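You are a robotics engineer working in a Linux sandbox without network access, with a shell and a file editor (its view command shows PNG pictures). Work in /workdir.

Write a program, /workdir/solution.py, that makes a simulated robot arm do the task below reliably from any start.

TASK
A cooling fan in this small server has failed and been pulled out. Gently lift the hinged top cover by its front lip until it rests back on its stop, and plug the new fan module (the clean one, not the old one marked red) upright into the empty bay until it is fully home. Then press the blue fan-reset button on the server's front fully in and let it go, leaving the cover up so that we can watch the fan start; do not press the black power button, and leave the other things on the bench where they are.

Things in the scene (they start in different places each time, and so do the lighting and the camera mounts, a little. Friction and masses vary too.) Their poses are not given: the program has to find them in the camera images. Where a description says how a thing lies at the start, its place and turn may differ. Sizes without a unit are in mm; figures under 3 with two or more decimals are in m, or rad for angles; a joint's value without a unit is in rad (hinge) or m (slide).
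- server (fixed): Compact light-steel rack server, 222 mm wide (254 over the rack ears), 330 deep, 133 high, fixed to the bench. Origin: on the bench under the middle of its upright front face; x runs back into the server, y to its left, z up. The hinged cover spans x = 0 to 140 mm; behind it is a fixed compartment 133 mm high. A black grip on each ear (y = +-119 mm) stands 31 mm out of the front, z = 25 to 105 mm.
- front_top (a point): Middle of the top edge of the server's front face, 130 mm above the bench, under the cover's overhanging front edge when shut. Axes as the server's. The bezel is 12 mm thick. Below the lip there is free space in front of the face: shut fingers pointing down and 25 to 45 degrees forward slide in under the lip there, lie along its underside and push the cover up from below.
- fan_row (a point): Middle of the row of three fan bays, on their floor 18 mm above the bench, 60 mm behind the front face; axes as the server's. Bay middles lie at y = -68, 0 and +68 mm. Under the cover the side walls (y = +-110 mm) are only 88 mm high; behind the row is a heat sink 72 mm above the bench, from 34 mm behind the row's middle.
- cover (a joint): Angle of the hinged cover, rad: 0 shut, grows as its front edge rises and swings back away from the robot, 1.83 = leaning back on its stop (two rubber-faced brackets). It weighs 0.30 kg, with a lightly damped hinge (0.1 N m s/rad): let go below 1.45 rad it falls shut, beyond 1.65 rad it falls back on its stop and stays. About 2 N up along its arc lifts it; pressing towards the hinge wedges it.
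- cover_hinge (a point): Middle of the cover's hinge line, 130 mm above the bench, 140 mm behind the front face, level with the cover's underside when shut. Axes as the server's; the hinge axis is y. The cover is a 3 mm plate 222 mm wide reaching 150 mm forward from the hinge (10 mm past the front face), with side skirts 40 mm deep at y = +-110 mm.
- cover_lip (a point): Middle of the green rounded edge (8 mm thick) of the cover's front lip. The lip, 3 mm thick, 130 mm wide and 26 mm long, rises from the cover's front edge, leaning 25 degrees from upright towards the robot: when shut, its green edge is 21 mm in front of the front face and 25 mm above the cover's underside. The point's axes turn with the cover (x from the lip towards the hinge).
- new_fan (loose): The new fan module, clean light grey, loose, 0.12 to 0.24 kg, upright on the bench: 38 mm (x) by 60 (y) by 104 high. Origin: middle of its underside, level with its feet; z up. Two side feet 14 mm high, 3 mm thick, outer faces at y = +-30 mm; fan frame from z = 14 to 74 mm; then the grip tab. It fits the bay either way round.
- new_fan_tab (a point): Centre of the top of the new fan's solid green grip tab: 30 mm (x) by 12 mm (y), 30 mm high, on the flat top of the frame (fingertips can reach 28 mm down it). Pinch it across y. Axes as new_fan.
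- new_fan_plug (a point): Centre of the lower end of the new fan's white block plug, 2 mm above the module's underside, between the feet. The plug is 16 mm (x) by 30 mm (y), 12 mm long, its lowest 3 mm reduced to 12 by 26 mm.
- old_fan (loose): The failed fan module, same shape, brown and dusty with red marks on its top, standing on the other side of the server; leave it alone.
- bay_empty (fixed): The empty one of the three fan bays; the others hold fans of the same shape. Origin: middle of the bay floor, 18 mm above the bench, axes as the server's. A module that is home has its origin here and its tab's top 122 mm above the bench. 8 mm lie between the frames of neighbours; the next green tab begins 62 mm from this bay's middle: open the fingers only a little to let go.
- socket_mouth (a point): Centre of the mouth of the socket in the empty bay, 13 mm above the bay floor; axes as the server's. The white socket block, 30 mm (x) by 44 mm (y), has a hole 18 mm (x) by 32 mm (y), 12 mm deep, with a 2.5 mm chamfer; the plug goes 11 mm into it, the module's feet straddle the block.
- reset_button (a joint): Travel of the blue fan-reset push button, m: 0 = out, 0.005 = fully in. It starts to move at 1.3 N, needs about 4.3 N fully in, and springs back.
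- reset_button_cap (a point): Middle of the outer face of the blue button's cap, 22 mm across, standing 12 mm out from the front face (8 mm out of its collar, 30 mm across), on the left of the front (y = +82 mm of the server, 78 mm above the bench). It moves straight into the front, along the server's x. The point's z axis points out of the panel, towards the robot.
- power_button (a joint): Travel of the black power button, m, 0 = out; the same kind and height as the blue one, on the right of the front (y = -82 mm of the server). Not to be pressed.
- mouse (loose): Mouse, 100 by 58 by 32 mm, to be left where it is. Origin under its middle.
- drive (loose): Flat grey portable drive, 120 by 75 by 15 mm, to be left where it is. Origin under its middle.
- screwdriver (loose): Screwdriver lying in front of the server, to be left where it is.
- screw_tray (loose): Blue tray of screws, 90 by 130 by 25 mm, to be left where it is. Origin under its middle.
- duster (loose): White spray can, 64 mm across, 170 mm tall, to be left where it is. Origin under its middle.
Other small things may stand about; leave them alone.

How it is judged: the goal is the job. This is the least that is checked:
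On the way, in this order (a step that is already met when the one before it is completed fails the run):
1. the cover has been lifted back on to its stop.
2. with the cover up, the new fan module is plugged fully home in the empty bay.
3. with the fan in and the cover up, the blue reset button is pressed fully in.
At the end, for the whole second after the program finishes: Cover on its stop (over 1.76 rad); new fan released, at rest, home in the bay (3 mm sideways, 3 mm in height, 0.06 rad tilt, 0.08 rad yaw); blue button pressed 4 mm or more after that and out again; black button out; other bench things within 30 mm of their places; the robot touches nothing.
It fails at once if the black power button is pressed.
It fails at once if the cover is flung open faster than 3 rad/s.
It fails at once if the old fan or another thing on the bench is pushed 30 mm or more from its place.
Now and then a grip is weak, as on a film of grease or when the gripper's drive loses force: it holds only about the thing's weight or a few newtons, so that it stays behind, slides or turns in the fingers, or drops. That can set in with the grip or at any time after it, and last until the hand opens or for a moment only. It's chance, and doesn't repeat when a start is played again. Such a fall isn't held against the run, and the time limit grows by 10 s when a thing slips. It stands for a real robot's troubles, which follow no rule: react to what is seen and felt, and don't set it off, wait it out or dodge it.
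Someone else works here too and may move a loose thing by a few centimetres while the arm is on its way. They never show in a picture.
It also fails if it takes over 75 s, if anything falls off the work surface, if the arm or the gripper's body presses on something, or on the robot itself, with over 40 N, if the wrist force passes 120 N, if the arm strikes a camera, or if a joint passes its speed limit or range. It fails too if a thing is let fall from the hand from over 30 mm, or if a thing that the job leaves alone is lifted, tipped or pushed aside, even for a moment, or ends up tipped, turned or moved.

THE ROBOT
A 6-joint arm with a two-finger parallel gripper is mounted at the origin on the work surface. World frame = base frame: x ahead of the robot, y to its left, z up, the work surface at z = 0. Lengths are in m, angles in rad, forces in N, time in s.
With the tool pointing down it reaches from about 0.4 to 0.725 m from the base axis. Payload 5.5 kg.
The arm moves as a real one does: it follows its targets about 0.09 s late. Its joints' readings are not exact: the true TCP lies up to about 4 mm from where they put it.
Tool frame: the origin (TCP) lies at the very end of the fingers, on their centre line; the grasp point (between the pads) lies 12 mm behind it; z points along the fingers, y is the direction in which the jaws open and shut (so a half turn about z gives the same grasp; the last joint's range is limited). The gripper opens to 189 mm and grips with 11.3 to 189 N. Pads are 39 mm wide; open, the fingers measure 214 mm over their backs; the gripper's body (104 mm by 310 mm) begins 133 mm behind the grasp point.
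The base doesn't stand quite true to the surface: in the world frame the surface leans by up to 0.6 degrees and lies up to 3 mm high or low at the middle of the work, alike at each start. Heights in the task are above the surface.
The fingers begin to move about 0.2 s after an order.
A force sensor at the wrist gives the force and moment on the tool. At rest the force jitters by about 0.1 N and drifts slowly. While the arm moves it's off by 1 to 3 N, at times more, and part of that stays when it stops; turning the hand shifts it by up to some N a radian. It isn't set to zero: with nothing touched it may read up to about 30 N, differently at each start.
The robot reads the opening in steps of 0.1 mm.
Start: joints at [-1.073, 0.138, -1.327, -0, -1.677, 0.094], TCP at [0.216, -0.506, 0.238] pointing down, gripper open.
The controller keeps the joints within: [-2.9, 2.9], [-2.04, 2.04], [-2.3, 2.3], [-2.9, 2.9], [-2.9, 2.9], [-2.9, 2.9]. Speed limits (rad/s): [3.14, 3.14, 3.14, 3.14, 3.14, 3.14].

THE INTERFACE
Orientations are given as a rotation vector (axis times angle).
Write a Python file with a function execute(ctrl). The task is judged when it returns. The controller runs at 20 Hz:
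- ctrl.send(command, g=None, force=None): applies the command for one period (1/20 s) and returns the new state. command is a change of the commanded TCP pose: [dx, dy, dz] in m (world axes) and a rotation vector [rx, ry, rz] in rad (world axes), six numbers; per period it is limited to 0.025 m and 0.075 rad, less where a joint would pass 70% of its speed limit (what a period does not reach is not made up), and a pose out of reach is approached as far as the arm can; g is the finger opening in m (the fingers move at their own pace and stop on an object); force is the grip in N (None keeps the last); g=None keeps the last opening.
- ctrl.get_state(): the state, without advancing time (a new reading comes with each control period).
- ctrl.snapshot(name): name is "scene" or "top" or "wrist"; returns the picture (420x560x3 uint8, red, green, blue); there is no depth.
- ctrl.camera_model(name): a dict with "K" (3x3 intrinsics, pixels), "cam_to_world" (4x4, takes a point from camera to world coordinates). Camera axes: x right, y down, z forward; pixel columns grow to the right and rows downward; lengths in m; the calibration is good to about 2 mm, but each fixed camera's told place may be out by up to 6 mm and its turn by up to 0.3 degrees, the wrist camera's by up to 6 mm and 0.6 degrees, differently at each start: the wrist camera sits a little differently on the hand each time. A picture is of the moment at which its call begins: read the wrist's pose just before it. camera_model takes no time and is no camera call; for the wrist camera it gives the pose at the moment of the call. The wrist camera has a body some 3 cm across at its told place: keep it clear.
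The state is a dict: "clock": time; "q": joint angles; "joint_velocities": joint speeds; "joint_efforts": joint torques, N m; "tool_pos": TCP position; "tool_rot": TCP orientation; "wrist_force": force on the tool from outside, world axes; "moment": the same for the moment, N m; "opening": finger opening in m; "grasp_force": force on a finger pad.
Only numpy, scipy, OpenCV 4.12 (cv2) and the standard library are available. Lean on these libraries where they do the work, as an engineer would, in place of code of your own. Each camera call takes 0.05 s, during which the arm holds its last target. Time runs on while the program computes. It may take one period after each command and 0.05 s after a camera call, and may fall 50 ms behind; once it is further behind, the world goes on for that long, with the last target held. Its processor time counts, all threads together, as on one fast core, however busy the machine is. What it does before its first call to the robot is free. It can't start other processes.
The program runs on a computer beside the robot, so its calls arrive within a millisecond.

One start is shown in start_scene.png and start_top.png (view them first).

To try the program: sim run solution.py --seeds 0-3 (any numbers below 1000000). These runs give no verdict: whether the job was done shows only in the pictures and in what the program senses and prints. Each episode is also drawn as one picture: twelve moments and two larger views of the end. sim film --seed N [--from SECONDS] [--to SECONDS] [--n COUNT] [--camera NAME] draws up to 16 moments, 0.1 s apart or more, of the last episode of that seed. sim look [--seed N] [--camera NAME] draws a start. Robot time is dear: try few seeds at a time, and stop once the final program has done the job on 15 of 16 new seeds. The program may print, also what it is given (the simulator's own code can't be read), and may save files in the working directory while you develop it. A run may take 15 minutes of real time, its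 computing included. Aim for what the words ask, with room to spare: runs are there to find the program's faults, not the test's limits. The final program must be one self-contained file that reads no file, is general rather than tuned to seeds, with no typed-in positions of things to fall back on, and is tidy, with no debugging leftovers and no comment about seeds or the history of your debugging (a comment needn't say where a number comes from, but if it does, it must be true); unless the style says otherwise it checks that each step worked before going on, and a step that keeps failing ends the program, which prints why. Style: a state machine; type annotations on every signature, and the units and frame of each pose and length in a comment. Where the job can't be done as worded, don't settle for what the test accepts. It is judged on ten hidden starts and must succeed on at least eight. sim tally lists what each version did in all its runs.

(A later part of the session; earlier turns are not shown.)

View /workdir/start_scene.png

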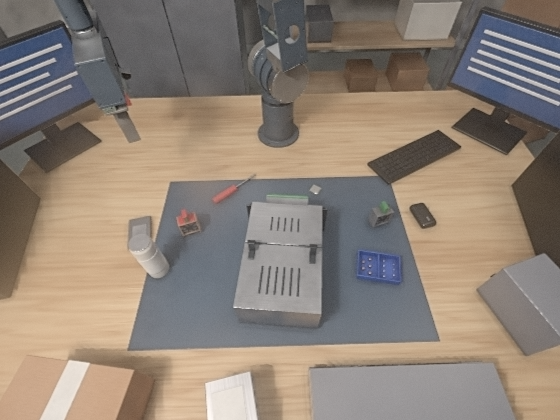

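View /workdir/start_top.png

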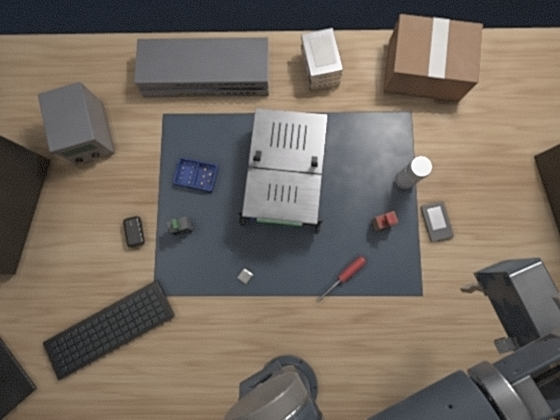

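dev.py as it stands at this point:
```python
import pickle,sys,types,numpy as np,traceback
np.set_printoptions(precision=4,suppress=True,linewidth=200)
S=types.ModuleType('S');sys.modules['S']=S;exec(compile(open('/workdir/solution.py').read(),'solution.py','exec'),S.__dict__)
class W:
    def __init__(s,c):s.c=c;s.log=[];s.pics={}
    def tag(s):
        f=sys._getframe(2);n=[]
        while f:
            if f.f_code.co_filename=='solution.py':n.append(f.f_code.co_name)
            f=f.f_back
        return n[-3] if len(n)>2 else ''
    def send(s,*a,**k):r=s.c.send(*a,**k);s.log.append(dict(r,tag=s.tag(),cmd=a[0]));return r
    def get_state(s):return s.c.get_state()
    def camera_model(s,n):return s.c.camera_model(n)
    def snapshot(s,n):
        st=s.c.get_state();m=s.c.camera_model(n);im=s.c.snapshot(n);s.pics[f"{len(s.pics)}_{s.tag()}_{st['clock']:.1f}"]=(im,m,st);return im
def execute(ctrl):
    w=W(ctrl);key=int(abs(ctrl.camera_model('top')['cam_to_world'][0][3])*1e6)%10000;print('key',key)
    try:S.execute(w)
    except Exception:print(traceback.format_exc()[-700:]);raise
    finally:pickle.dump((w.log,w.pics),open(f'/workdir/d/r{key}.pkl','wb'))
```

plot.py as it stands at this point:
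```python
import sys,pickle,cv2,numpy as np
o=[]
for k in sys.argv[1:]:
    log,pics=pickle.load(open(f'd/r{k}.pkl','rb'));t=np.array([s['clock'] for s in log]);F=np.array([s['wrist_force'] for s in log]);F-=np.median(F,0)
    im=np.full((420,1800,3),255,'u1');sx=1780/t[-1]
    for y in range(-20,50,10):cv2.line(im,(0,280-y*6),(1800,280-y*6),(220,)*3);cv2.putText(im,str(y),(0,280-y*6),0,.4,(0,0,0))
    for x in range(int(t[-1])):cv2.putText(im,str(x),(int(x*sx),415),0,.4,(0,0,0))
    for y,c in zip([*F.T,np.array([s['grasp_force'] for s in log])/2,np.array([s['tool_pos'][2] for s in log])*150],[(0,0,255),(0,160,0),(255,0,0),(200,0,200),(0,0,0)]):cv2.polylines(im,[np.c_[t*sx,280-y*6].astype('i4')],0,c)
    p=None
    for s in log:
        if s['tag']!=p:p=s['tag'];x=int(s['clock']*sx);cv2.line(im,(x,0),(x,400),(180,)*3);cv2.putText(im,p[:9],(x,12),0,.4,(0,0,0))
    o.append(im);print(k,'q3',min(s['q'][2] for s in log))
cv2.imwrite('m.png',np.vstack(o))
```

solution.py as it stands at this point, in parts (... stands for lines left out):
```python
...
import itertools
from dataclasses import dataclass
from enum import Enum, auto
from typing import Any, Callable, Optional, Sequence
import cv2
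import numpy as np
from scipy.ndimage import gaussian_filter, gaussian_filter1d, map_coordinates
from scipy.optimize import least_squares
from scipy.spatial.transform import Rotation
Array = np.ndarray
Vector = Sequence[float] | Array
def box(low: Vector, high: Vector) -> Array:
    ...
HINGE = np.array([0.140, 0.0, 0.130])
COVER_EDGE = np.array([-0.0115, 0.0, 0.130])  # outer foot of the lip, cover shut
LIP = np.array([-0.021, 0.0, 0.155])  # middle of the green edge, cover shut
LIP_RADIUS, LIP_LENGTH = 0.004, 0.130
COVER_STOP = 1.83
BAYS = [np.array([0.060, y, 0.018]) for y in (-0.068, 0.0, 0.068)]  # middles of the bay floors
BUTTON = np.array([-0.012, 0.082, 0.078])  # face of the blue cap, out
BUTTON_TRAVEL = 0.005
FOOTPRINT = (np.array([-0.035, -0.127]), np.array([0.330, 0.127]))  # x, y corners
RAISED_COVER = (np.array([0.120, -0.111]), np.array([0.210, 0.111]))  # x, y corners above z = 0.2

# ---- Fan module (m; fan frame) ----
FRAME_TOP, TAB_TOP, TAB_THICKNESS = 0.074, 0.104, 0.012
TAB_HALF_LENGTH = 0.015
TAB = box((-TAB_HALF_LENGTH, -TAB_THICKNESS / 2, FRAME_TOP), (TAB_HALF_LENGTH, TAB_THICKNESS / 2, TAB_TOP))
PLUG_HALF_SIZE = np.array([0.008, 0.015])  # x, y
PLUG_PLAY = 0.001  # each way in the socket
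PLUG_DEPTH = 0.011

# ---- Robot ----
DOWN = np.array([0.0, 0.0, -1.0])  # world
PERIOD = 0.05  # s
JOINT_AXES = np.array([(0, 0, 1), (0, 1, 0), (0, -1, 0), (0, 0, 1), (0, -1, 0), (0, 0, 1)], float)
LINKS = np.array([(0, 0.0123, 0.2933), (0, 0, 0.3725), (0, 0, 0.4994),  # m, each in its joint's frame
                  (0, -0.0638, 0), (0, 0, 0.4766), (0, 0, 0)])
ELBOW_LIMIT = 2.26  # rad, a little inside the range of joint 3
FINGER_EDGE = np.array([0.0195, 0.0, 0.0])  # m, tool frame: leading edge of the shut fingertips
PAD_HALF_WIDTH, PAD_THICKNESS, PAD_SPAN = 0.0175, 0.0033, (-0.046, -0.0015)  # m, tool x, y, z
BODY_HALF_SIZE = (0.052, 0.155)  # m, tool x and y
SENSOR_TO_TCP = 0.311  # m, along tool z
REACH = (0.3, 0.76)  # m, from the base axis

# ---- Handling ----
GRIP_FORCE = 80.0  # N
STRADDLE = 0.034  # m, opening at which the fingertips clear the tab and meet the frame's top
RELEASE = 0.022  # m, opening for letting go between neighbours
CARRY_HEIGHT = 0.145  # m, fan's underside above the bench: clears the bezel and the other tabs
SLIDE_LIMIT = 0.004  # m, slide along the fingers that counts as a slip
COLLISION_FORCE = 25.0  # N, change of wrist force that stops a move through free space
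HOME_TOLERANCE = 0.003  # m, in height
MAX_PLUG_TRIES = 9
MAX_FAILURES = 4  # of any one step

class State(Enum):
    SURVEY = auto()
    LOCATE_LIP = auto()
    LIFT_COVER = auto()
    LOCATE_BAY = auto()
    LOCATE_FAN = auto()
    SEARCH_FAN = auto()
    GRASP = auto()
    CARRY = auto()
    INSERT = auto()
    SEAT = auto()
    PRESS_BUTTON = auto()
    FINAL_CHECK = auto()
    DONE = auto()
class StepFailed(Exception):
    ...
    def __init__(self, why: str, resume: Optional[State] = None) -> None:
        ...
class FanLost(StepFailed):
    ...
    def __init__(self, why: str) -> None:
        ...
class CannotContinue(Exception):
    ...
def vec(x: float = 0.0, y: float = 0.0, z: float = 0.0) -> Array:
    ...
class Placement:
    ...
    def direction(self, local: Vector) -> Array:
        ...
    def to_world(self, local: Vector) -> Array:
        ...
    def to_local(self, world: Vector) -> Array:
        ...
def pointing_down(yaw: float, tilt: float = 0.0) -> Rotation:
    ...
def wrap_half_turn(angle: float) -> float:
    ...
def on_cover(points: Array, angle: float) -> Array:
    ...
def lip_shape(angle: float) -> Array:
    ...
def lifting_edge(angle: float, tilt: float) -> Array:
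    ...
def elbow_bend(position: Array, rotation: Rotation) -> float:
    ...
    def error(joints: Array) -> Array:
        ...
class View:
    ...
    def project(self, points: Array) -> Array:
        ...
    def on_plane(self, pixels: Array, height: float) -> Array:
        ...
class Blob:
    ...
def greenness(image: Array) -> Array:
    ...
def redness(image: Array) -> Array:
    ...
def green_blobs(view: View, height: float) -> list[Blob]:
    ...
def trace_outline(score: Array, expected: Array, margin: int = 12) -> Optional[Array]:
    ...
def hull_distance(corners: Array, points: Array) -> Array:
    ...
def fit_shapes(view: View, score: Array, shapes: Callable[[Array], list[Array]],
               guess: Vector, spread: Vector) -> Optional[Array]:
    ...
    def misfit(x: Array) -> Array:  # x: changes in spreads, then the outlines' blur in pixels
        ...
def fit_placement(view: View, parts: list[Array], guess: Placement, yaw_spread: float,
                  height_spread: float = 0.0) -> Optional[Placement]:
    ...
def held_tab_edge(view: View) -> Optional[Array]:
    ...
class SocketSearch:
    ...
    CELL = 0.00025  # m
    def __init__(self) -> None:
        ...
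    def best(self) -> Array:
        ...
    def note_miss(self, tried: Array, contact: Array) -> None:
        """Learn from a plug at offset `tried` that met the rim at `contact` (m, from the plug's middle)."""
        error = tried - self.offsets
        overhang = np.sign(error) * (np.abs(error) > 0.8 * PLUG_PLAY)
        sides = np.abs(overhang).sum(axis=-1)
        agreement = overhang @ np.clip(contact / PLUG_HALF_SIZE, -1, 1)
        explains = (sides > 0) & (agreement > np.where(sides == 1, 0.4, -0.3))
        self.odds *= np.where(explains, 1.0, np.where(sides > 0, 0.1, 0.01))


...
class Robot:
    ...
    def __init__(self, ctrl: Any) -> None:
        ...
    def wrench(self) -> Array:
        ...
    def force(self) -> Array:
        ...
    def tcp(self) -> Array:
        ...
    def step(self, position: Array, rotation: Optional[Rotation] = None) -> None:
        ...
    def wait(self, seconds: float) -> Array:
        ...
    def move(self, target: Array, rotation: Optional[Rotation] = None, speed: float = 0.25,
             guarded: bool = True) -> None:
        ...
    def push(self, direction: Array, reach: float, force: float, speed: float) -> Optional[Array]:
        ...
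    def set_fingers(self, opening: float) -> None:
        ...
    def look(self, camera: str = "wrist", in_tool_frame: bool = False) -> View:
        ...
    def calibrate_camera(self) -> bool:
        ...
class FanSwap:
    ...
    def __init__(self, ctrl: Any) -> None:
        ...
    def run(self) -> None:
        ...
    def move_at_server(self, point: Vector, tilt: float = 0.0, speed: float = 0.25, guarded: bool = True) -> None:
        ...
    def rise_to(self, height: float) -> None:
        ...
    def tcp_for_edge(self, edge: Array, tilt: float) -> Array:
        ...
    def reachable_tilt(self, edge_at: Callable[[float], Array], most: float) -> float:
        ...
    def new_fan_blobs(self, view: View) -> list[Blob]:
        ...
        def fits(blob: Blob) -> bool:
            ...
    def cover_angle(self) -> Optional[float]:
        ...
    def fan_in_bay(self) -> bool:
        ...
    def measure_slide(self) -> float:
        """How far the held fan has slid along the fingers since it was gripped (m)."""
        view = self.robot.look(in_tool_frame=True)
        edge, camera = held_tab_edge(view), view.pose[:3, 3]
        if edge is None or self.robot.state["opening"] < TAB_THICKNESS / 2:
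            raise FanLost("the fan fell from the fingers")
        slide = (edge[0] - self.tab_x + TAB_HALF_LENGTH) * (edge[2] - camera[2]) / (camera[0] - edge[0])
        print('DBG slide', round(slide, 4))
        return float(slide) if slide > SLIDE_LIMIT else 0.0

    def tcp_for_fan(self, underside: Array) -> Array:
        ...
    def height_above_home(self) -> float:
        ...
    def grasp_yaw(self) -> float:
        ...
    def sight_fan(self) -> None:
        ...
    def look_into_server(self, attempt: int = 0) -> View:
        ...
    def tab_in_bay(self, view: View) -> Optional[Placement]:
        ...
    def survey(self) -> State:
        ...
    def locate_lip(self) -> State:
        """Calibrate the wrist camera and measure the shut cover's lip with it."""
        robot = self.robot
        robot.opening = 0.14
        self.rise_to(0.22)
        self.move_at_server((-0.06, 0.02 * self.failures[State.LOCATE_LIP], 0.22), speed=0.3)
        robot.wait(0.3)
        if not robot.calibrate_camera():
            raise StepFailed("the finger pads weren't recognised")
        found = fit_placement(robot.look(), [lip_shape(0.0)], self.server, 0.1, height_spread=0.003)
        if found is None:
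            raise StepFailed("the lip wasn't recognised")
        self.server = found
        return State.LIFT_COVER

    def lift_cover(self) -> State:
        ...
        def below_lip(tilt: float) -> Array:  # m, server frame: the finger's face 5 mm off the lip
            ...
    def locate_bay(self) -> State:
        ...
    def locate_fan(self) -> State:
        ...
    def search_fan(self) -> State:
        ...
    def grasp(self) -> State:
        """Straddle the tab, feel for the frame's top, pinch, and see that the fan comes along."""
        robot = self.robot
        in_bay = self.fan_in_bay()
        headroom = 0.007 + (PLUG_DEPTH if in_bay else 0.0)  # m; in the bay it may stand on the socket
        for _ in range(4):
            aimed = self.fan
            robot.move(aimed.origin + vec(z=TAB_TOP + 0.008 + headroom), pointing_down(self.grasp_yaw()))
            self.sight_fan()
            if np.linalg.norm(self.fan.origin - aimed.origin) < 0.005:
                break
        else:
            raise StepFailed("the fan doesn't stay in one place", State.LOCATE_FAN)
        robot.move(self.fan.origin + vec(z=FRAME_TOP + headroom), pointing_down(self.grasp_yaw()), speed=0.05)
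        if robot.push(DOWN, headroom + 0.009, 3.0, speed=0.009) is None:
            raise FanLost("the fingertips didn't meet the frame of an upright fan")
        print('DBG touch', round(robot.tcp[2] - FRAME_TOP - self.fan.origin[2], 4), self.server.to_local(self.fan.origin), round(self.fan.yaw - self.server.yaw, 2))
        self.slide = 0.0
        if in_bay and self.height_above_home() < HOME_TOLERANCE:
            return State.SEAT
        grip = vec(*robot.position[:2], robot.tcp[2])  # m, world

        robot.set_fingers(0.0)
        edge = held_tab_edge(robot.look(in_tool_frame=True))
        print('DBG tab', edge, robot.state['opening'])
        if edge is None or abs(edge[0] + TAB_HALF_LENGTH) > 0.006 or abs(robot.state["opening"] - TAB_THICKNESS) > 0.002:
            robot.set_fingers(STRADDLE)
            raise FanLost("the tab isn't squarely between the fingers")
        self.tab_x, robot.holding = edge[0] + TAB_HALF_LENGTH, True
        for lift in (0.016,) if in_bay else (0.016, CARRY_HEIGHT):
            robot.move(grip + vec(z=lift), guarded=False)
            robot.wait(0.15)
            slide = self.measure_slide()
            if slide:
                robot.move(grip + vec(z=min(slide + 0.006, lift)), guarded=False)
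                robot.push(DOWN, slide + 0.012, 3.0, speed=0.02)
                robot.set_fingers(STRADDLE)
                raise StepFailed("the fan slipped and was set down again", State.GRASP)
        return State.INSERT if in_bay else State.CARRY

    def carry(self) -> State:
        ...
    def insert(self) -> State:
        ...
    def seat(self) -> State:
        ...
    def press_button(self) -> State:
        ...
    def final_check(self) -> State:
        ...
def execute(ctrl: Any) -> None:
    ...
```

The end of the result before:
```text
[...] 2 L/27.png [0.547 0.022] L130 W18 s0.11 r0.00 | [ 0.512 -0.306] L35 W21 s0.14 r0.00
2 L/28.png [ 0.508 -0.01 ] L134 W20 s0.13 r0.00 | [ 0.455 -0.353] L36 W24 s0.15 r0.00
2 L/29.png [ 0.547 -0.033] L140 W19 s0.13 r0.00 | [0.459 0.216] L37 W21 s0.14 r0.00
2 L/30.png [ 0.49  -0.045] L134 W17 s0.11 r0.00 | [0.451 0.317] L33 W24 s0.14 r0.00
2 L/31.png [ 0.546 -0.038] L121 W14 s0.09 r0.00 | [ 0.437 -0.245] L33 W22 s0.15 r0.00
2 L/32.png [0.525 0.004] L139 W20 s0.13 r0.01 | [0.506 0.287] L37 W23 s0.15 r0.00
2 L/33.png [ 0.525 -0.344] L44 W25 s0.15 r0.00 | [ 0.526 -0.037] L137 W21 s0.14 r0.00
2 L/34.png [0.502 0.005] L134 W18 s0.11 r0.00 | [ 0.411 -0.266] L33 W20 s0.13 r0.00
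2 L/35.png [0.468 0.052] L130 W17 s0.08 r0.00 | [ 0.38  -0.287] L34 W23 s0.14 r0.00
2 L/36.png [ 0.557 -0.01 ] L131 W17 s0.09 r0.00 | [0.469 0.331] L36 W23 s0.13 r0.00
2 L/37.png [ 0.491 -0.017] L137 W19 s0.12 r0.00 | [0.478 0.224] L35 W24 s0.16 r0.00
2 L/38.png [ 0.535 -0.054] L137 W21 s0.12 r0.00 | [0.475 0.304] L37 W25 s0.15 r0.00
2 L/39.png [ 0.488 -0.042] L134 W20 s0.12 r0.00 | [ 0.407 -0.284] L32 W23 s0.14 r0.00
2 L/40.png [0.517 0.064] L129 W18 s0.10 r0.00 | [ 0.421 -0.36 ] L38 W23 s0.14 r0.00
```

```bash
cd /workdir; cat > t3.py <<'E'
import pickle,glob,cv2,numpy as np,solution as S,v
np.set_printoptions(precision=1,suppress=True)
sh={9214:([.0021,.0043,.0037],[.493,.0911,-.0008],.117,0),661:([.0038,-.0011,.0014],[.5207,-.0553,-.0007],-.0923,0),3693:([-.0003,.0004,.0048],[.5676,-.0514,-.0006],.026,1),281:([-.0011,-.0004,-.001],[.5385,-.0105,-.0008],-.0843,0),9139:([-.0052,-.0011,-.0008],[.5457,.0857,.0002],-.0456,2),5959:([.0006,.0012,.0041],[.5602,.0555,-.0005],-.0504,1),1154:([.0002,.0012,.0045],[.5492,.0013,-.0011],.0737,0),9595:([-.0006,-.0025,.0036],[.5126,-.0789,0],.075,1),6054:([.0028,.0043,-.0004],[.5755,-.0326,-.0013],-.0752,0)}
for k,(d,o,yaw,b) in sh.items():
    log,pics=pickle.load(open(f'd/r{k}.pkl','rb'))
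    im,m,st=[p for n,p in pics.items() if 'bay' in n][0];T=m['cam_to_world'].copy();T[:3,3]+=v.pose(st)[:3,:3]@d
    V=S.View(im,m['K'],T);P=S.Placement(np.array(o),yaw)
    f=S.fit_placement(V,[S.TAB+S.BAYS[i] for i in range(3) if i!=b],P,.002)
    g=cv2.GaussianBlur(im.min(2).astype('f4'),(0,0),.5)/255;sock=S.box((-.015,-.022,.012),(.015,.022,.013))+S.BAYS[b]
    x=S.fit_shapes(V,g-.15,lambda x:[f.to_world(sock+S.vec(*x))],[0,0],[.005,.005])
    w=[s for s in log if s['tag']=='insert'];L=[s for s in log if s['tag']=='seat']
    print(k,'tabs-lip',P.to_local(f.origin)*1e3,'socket-tabs',None if x is None else x*1e3,'seated',(f.to_local(L[0]['tool_pos'])-S.BAYS[b]-[0,0,.074])*1e3 if L else '')
log,pics=pickle.load(open('d/r5959.pkl','rb'))
print(list(pics))
for s in log:
    if 16.8<s['clock']<17.6 or 21.6<s['clock']<22.1 or 25.1<s['clock']<25.6:print(round(s['clock'],2),s['opening'],round(s['grasp_force'],1),s['tool_pos']*1e3,s['wrist_force'],s['moment'].round(2).tolist())
E
python3 t3.py; python3 - <<'E'
import pickle,cv2,numpy as np
log,pics=pickle.load(open('/workdir/d/r5959.pkl','rb'));k=list(pics)
cv2.imwrite('/workdir/m.png',np.hstack([pics[k[i]][0][...,::-1] for i in(1,2,11)]))
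E
```

View /workdir/m.png

```text
9214 tabs-lip [-0.3 -0.8  0. ] socket-tabs [0.3 1.1] seated [-0.6 -0.5  0.1]
661 tabs-lip [-0.9 -0.8  0. ] socket-tabs [0.7 0.6] seated [ 1.5 -0.4 -0.6]
3693 tabs-lip [-0.  -0.4  0. ] socket-tabs [0.1 1.1] seated [-0.  -0.3 -0.5]
281 tabs-lip [ 0.3 -0.9  0. ] socket-tabs [0.2 1.5] seated [-0.1 -1.3 -0.4]
9139 tabs-lip [-0.3 -1.1  0. ] socket-tabs [ 0.8 -0.2] seated [-0.3 -0.3 -0.6]
5959 tabs-lip [ 0.  -1.2  0. ] socket-tabs [-0.3  0.8] seated [-5.  -0.  -0.2]
1154 tabs-lip [-0.3 -0.   0. ] socket-tabs [0.5 0.5] seated 
9595 tabs-lip [-0.6 -0.4  0. ] socket-tabs [ 0.7 -0.1] seated 
6054 tabs-lip [-0.4 -0.6  0. ] socket-tabs [0.9 1.3] seated [ 1.4 -0.7 -0. ]
['0_survey_0.0', '1_locate_lip_2.5', '2_locate_lip_3.1', '3_locate_lip_3.1', '4_lift_cover_10.8', '5_locate_bay_11.9', '6_locate_fan_13.8', '7_grasp_14.8', '8_grasp_17.1', '9_grasp_17.6', '10_grasp_18.4', '11_carry_19.9', '12_final_check_32.2']
16.85 0.03393 7.8 [457.7 341.5  74.7] [-2.1 -6.  16.5] [0.4, 1.08, 0.0]
16.9 0.03393 7.9 [457.7 341.5  74.7] [-2.2 -6.  16.6] [0.37, 1.11, 0.01]
16.95 0.03393 7.9 [457.7 341.5  74.7] [-2.3 -6.  16.5] [0.36, 1.11, 0.0]
17.0 0.02755 4.5 [458.1 341.8  74.7] [ 4.  -3.3  9.4] [0.84, -0.5, -0.1]
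17.05 0.015515 5.7 [458.2 341.9  74.7] [ 1.  -8.5  8.5] [-0.41, 0.07, -0.08]
17.1 0.011745 82.4 [458.3 341.9  74.7] [ 2.7 -6.7  9.5] [-0.13, -0.19, -0.09]
17.15 0.011745 82.3 [458.2 341.9  74.7] [ 1.5 -7.2  9.5] [-0.13, -0.09, -0.1]
17.25 0.01189 44.2 [458.2 341.9  74.7] [ 1.4 -6.9  9. ] [-0.05, -0.05, -0.1]
17.3 0.01189 38.8 [458.2 341.9  74.7] [ 1.5 -6.8  9. ] [-0.05, -0.05, -0.09]
17.35 0.01189 38.4 [457.8 341.5  74.7] [ 4.2 -3.5  7.7] [0.84, -0.66, -0.09]
17.4 0.01189 34.7 [456.  339.9  75.1] [ 1.1 -6.3 -1.1] [-0.06, -0.02, -0.08]
17.45 0.01189 37.5 [454.3 338.4  76.6] [ 0.3 -7.8 -2. ] [-0.25, 0.14, -0.08]
17.5 0.01189 37.8 [454.1 338.2  79.1] [ 0.6 -6.9 -0.8] [-0.15, 0.04, -0.08]
17.55 0.01189 37.8 [454.8 338.8  81.1] [ 1.5 -5.9  0. ] [-0.06, -0.04, -0.09]
21.65 0.01189 37.8 [618.3  51.1 101.7] [ 1.1 -6.1 -0.6] [-0.1, -0.02, -0.07]
21.7 0.01189 37.8 [618.3  51.1 101. ] [ 1.  -6.5 -0.3] [-0.09, -0.02, -0.07]
21.75 0.01189 37.8 [618.3  51.1 100.3] [ 1.1 -6.2 -0.6] [-0.09, -0.02, -0.07]
21.8 0.01189 37.8 [618.3  51.1  99.6] [ 1.  -6.4 -0.5] [-0.09, -0.03, -0.07]
21.85 0.01189 40.5 [618.3  51.1  99. ] [ 0.6 -6.6  8.5] [-0.14, 0.25, -0.07]
21.9 0.01189 40.1 [618.5  51.1  98.8] [-0.3 -6.9 15. ] [-0.27, 0.63, -0.07]
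21.95 0.01189 38.3 [618.6  51.1  98.7] [-0.3 -6.8 14.6] [-0.36, 0.67, -0.06]
22.0 0.01189 37.9 [618.6  51.1  98.7] [-0.4 -6.9 14.5] [-0.35, 0.66, -0.06]
22.05 0.01189 37.9 [618.6  51.1  98.7] [-0.4 -6.9 14.4] [-0.34, 0.67, -0.07]
25.15 0.01189 37.8 [614.6  51.5  97.7] [ 1.4 -6.2 -0.2] [-0.11, -0.22, -0.08]
25.2 0.01189 37.8 [614.5  51.5  96.7] [ 1.6 -6.2 -0.3] [-0.1, -0.21, -0.07]
25.25 0.01189 37.8 [614.4  51.5  95.9] [ 1.4 -6.1  0.1] [-0.11, -0.21, -0.08]
25.3 0.01189 37.9 [614.4  51.4  95. ] [ 1.6 -6.4 -0.2] [-0.1, -0.22, -0.07]
25.35 0.01189 37.8 [614.4  51.4  94.2] [ 1.6 -6.1 -0.3] [-0.1, -0.23, -0.08]
25.4 0.01189 37.8 [614.3  51.4  93.4] [ 1.8 -6.4 -0. ] [-0.1, -0.23, -0.08]
25.45 0.01189 37.9 [614.3  51.4  92.7] [ 1.8 -6.4 -0.1] [-0.1, -0.23, -0.09]
25.5 0.01189 38.6 [614.4  51.4  92.1] [ 2.2 -8.2  5.8] [-0.48, -0.41, -0.09]
25.55 0.01189 38.3 [614.7  51.5  91.7] [ 2.6 -7.8  6.9] [-0.4, -0.55, -0.09]
```

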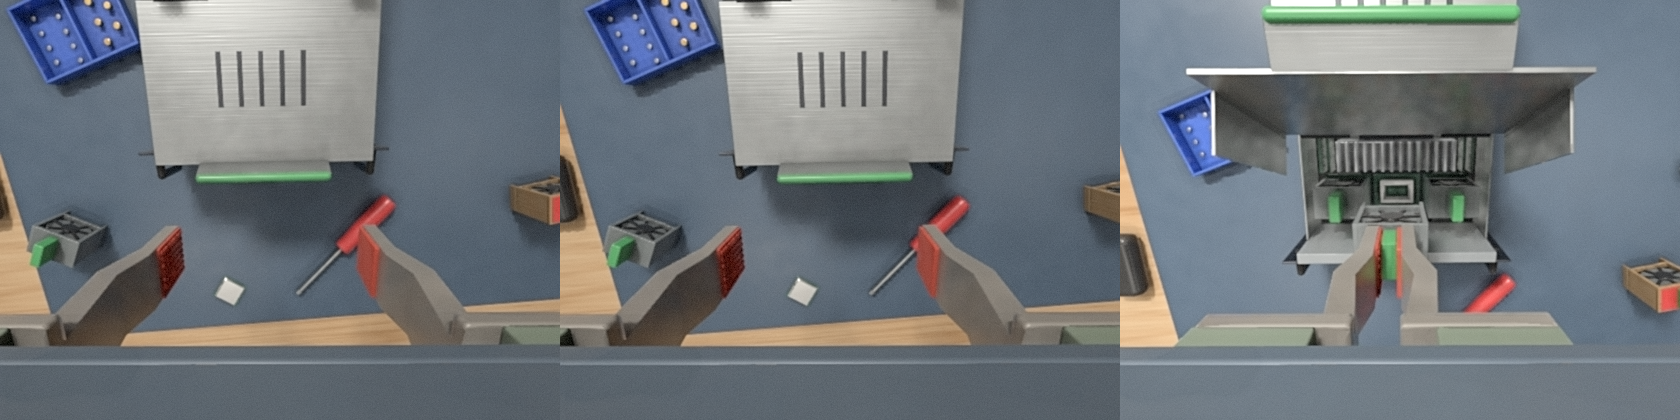

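```bash
cd /workdir; cat > ed.py <<'E'
s=open('solution.py').read()
def rep(a,b):
    global s
    assert s.count(a)>=1,a
    s=s.replace(a,b)
def between(a,b,new):
    global s
    i=s.index(a);j=s.index(b,i);s=s[:i]+new+s[j:]
def save():open('solution.py','w').write(s)
E
python3 - <<'E'
exec(open('ed.py').read())
between("        robot.opening = 0.14","        found = fit_placement(robot.look(), [lip",'''        robot.opening = 0.12
        aside = 0.01 * self.failures[State.LOCATE_LIP]  # m; a retry looks from a new place
        self.rise_to(0.2)
        self.move_at_server((0.08, aside, 0.2), speed=0.3)  # the pads show against the plain cover
        if not robot.calibrate_camera():
            raise StepFailed("the finger pads weren't recognised")
        self.move_at_server((-0.06, aside, 0.21))
        robot.wait(0.35)
''')
rep("self.tab_x, robot.holding = edge[0] + TAB_HALF_LENGTH, True","self.tab_x, robot.holding = edge[0] - CENTRED_TAB_EDGE, True")
rep("abs(edge[0] + TAB_HALF_LENGTH) > 0.006","abs(edge[0] - CENTRED_TAB_EDGE) > 0.006")
rep("(edge[0] - self.tab_x + TAB_HALF_LENGTH)","(edge[0] - self.tab_x - CENTRED_TAB_EDGE)")
rep("CARRY_HEIGHT =","CENTRED_TAB_EDGE = -0.0134  # m, tool x: where held_tab_edge sees the edge of a centred tab\nCARRY_HEIGHT =")
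rep("""TAB_HALF_LENGTH = 0.015
TAB = box((-TAB_HALF_LENGTH, -TAB_THICKNESS / 2, FRAME_TOP), (TAB_HALF_LENGTH, TAB_THICKNESS / 2, TAB_TOP))""","TAB = box((-0.015, -TAB_THICKNESS / 2, FRAME_TOP), (0.015, TAB_THICKNESS / 2, TAB_TOP))")
rep("""            if slide:
                robot.move(grip""","""            if slide or robot.state["grasp_force"] < 0.7 * GRIP_FORCE:
                robot.move(grip""")
rep("the fan slipped and was set down again","the grip didn't hold firmly, so the fan was set down again")
rep("""np.where(sides > 0, 0.1, 0.01))
""","""np.where(sides > 0, 0.1, 0.01))
        self.odds = 0.85 * self.odds + 0.15 * gaussian_filter(self.odds, 0.002 / self.CELL)  # a knock may turn the fan
""")
save()
E
sim run dev.py --seeds 3,6,7,8,9,33
```

```text
seed 3: ran (33.25 s)
  peaks (forces smoothed over 0.04 s; joint_speed as a share of its limit): {'wrist_N': 24.75, 'joint_speed': 0.4}; upsets: ['new_fan was moved 25 mm at 13.0 s']
  printed:
    key 3693
    DBG cover 1.8366227537246391 0.36 0.0 Placement(origin=array([ 0.5672, -0.0516, -0.001 ]), yaw=np.float64(0.02554714129576698)) [-0.0005  0.0004  0.0051]
    DBG bay [0.31 0.08 0.29] Placement(origin=array([ 0.5673, -0.0518, -0.001 ]), yaw=np.float64(0.025980720786696082))
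    DBG touch 0.002 [-0.1382  0.4383  0.    ] -0.5
    DBG tab [-0.013  0.    -0.03 ] 0.011745
    DBG slide 0.0004
    DBG slide 0.0008
    DBG slide 0.0
    DBG slide 0.0
    DBG insert [ 0.0004 -0.0003 -0.0001]
    DBG seat -0.0001 (array([-0.0003,  0.0004,  0.    ]), np.float64(0.026))
    DBG button 0.006256220611364774 0.3
    Done: cover up, new fan home, reset button pressed.
seed 6: ran (40.85 s)
  peaks (forces smoothed over 0.04 s; joint_speed as a share of its limit): {'wrist_N': 23.78, 'joint_speed': 0.39}
  printed:
    key 6313
    DBG cover 1.8354890133617388 0.36 0.0 Placement(origin=array([ 0.5145,  0.0286, -0.0011]), yaw=np.float64(-0.015610332129729627)) [-0.0007 -0.0021  0.0085]
    DBG bay [0.02 0.28 0.29] Placement(origin=array([ 0.5144,  0.0278, -0.0011]), yaw=np.float64(-0.016410881676793748))
    DBG touch -0.0004 [-0.0391 -0.3162  0.    ] 0.1
    DBG tab [-0.0138  0.     -0.03  ] 0.011745
    DBG slide 0.0
    DBG slide 0.0004
    DBG slide 0.0004
    DBG slide -0.0022
    DBG insert [ 0.     -0.0005  0.0064]
    DBG contact [ 0.0185 -0.2539]
    DBG slide -0.0022
    DBG insert [-0.0008  0.0001  0.0078]
    DBG contact [-0.0074  0.0069]
    DBG slide -0.0022
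    DBG insert [0.0011 0.001  0.0079]
    DBG contact [0.0017 0.0166]
    DBG slide -0.0022
    DBG insert [-0.001  -0.0013  0.0077]
    DBG contact [-0.0072  0.0009]
    DBG slide -0.0022
    DBG insert [ 0.0016 -0.0008  0.0002]
    DBG seat 0.0002 (array([-0.0007,  0.0003,  0.    ]), np.float64(0.006))
    DBG button 0.0073395607529904375 0.3
    Done: cover up, new fan home, reset button pressed.
seed 7: ran (34.4 s)
  peaks (forces smoothed over 0.04 s; joint_speed as a share of its limit): {'wrist_N': 25.65, 'joint_speed': 0.4}
  printed:
    key 5959
    DBG cover 1.830059292121022 0.36 8.16750422492374e-05 Placement(origin=array([ 0.5605,  0.0551, -0.0007]), yaw=np.float64(-0.05035040809875737)) [0.0008 0.0012 0.0055]
    DBG bay [0.3  0.07 0.29] Placement(origin=array([ 0.5603,  0.0543, -0.0007]), yaw=np.float64(-0.0513667844785452))
    DBG touch 0.0015 [-0.117   0.2808  0.    ] -0.41
    DBG tab [-0.012  0.    -0.03 ] 0.011745
    DBG slide 0.0
    DBG slide -0.0004
    DBG slide -0.0019
    DBG slide -0.0015
    DBG insert [ 0.0004 -0.0002  0.0071]
    DBG contact [-0.004  -0.0011]
    DBG slide -0.0011
    DBG insert [ 0.0019 -0.0003 -0.    ]
    DBG seat 0.0 (array([-0.0002,  0.0006,  0.    ]), np.float64(0.013))
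    DBG button 0.006337846521688304 0.3
    Done: cover up, new fan home, reset button pressed.
seed 8: ran (32.15 s)
  peaks (forces smoothed over 0.04 s; joint_speed as a share of its limit): {'wrist_N': 21.94, 'joint_speed': 0.4}; upsets: ['new_fan was moved 16 mm at 13.2 s']
  printed:
    key 1154
    DBG cover 1.835259336791732 0.36 0.0 Placement(origin=array([ 0.5499,  0.0007, -0.0007]), yaw=np.float64(0.07222917659522862)) [0.0009 0.0017 0.0041]
    DBG bay [0.02 0.3  0.3 ] Placement(origin=array([ 0.5498,  0.0008, -0.0007]), yaw=np.float64(0.07183810254387593))
    DBG touch -0.0008 [-0.1169 -0.2847  0.    ] 0.31
    DBG tab [-0.0158  0.     -0.03  ] 0.011745
    DBG slide 0.0
    DBG slide 0.0004
    DBG slide -0.0004
    DBG slide -0.0007
    DBG insert [ 0.0004 -0.0002 -0.0004]
    DBG seat -0.0003 (array([0.0006, 0.0001, 0.    ]), np.float64(0.026))
    DBG button 0.006334817744631349 0.3
    Done: cover up, new fan home, reset button pressed.
seed 9: ran (31.05 s)
  peaks (forces smoothed over 0.04 s; joint_speed as a share of its limit): {'wrist_N': 45.56, 'joint_speed': 0.37}; upsets: ['new_fan was moved 22 mm at 13.4 s']
  printed:
    key 9595
    DBG cover 1.82575104720549 0.36 0.0 Placement(origin=array([ 0.5122, -0.0787,  0.    ]), yaw=np.float64(0.07743423848870193)) [-0.0011 -0.0026  0.0042]
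    DBG bay [0.26 0.07 0.25] Placement(origin=array([ 0.5116, -0.0794,  0.    ]), yaw=np.float64(0.07656845949853787))
    DBG touch 0.0008 [-0.0617  0.4097  0.    ] -0.15
    DBG tab [-0.0128  0.     -0.03  ] 0.011745
    DBG slide 0.0
    DBG slide 0.0362
    22.8 s, GRASP: the grip didn't hold firmly, so the fan was set down again
    23.3 s, GRASP: the hand met something on its way
    DBG touch 0.0009 [-0.0624  0.4171  0.    ] -0.16
    DBG tab [-0.0122  0.     -0.03  ] 0.011745
    DBG slide -0.0004
    29.2 s, GRASP: the grip didn't hold firmly, so the fan was set down again
    Stopped: GRASP keeps failing: the hand met something on its way
seed 33: ran (31.95 s)
  peaks (forces smoothed over 0.04 s; joint_speed as a share of its limit): {'wrist_N': 28.34, 'joint_speed': 0.39}; upsets: ['new_fan was moved 18 mm at 12.9 s']
  printed:
    key 9991
    DBG cover 1.8318205930856697 0.36 0.0 Placement(origin=array([ 0.5292, -0.0282, -0.001 ]), yaw=np.float64(-0.061920907261268074)) [-0.0064  0.0006  0.0021]
    DBG bay [0.27 0.09 0.29] Placement(origin=array([ 0.5291, -0.028 , -0.001 ]), yaw=np.float64(-0.06145863153792902))
    DBG touch -0.0008 [ 0.0367 -0.3065  0.    ] -0.47
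    DBG tab [-0.0138  0.     -0.03  ] 0.011745
    DBG slide -0.0004
    DBG slide -0.002
    DBG slide -0.0004
    DBG slide -0.002
    DBG insert [0.0001 0.0002 0.    ]
    DBG seat 0.0 (array([-0.0004,  0.0001,  0.    ]), np.float64(0.001))
    DBG button 0.005002539975021429 0.3
    Done: cover up, new fan home, reset button pressed.
seed 3 drawn, picture: /workdir/pics/film_20_3.png
seed 6 drawn, picture: /workdir/pics/film_20_6.png
seed 7 drawn, picture: /workdir/pics/film_20_7.png
seed 8 drawn, picture: /workdir/pics/film_20_8.png
seed 9 drawn, picture: /workdir/pics/film_20_9.png
seed 33 drawn, picture: /workdir/pics/film_20_33.png
6 run
```

```bash
cd /workdir; cat > t4.py <<'E'
import pickle,cv2,numpy as np,solution as S,v
np.set_printoptions(precision=2,suppress=True,linewidth=220)
log,pics=pickle.load(open('d/r9595.pkl','rb'));o=[]
for n,(im,m,st) in pics.items():
    if .008<st['opening']<.016:
        c=im[222:290:2,277:283].mean(1).T;print(n,st['grasp_force']);print(((c[1]-np.maximum(c[0],c[2]))/(c[1]+10)*100).round().astype(int));print(((c[1]-(c[0]+c[2])/2)/(c[1]+10)*100).round().astype(int))
        o.append(cv2.resize(im[180:290,235:320,::-1],None,fx=4,fy=4,interpolation=cv2.INTER_CUBIC))
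A=np.hstack(o[:5]);o=[]
for k in(6313,9991,1154,9595):
    log,pics=pickle.load(open(f'd/r{k}.pkl','rb'));im,m,st=list(pics.values())[1]
    T=np.linalg.inv(v.pose(st))@m['cam_to_world'];V=S.View(im,m['K'],T);h=st['opening']/2;pad=S.box((-.0175,h,-.046),(.0175,h+.0033,-.0015))
    big=cv2.resize(im[...,::-1],None,fx=4,fy=4,interpolation=cv2.INTER_CUBIC)
    for p in(pad,pad*(1,-1,1)):
        c=S.trace_outline(S.redness(im),V.project(p))
        for q in c:cv2.circle(big,tuple(((q+.5)*4).astype(int)),1,(0,255,0),-1)
        u=int(c[:,0].mean()*4);o.append(big[860:1260,u-106:u+106])
B=np.hstack(o);cv2.imwrite('m.png',np.vstack([A[:,:1696],B]))
E
python3 t4.py; python3 plot.py 6313 9595 && cp m.png m1.png; python3 t4.py >/dev/null
```

View /workdir/m.png

View /workdir/m1.png

```text
7_grasp_17.4 86.44941372134326
[-1 -4 -5  2  9 11 13 13 15 16 15 10  6  5  4  5  5  5  4  2  1  0  0  1  2  6  8  8  3 -2 -5 -6 -6 -7]
[ 0 -1  1  7 12 14 15 16 18 18 20 17 13 12 12 12 12 12 11 10  8  8  8  9 11 14 16 14  6 -2 -5 -6 -6 -6]
8_grasp_17.9 83.05834779515862
[-3 -4 -8 -1  7 10 11 13 14 15 13  8  5  4  3  2  4  4  2  1 -1 -2 -2 -1  1  4  8  8  3 -2 -5 -6 -7 -8]
[-1 -2 -1  5 11 14 15 16 17 18 18 15 13 12 11 10 11 11  9  8  8  6  6  7 10 14 16 14  6 -2 -5 -6 -6 -6]
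9_grasp_18.9 83.058273922652
[ -2  -2  -4   2   7   9  10  10  12  12  11   5   0  -1  -2  -2  -3  -5  -6  -9 -10 -10 -11 -12  -9  -5   1   1  -9 -17 -25 -26 -25 -26]
[-1 -1  1  6 10 11 12 12 14 15 16 13  9  9  9  9  9  7  6  5  5  3  4  4  7 10 14 13  5 -1 -3 -4 -3 -4]
12_grasp_27.1 83.93439844419675
[-1 -2 -2  4 10 12 13 14 18 18 17 12  7  5  5  4  5  5  4  3  1 -1 -1  0  1  5  7  7  2 -2 -5 -6 -7 -7]
[ 0 -1  2  8 13 15 16 17 20 20 21 18 14 13 12 12 13 12 11 10  9  8  7  8 10 13 15 13  3 -2 -5 -6 -6 -6]
13_grasp_27.6 42.5556617975235
[-1 -2 -2  4 10 13 14 13 16 15 14  8  5  5  5  6  5  5  4  2  1  1  0  1  2  5  8  8  2 -2 -6 -6 -6 -6]
[ 0 -1  2  8 12 15 16 16 20 19 19 16 13 13 12 13 12 11 10  9  8  8  8  9 10 14 16 13  4 -2 -4 -5 -5 -6]
6313 q3 -2.2523797269671006
9595 q3 -2.202762906970802
```

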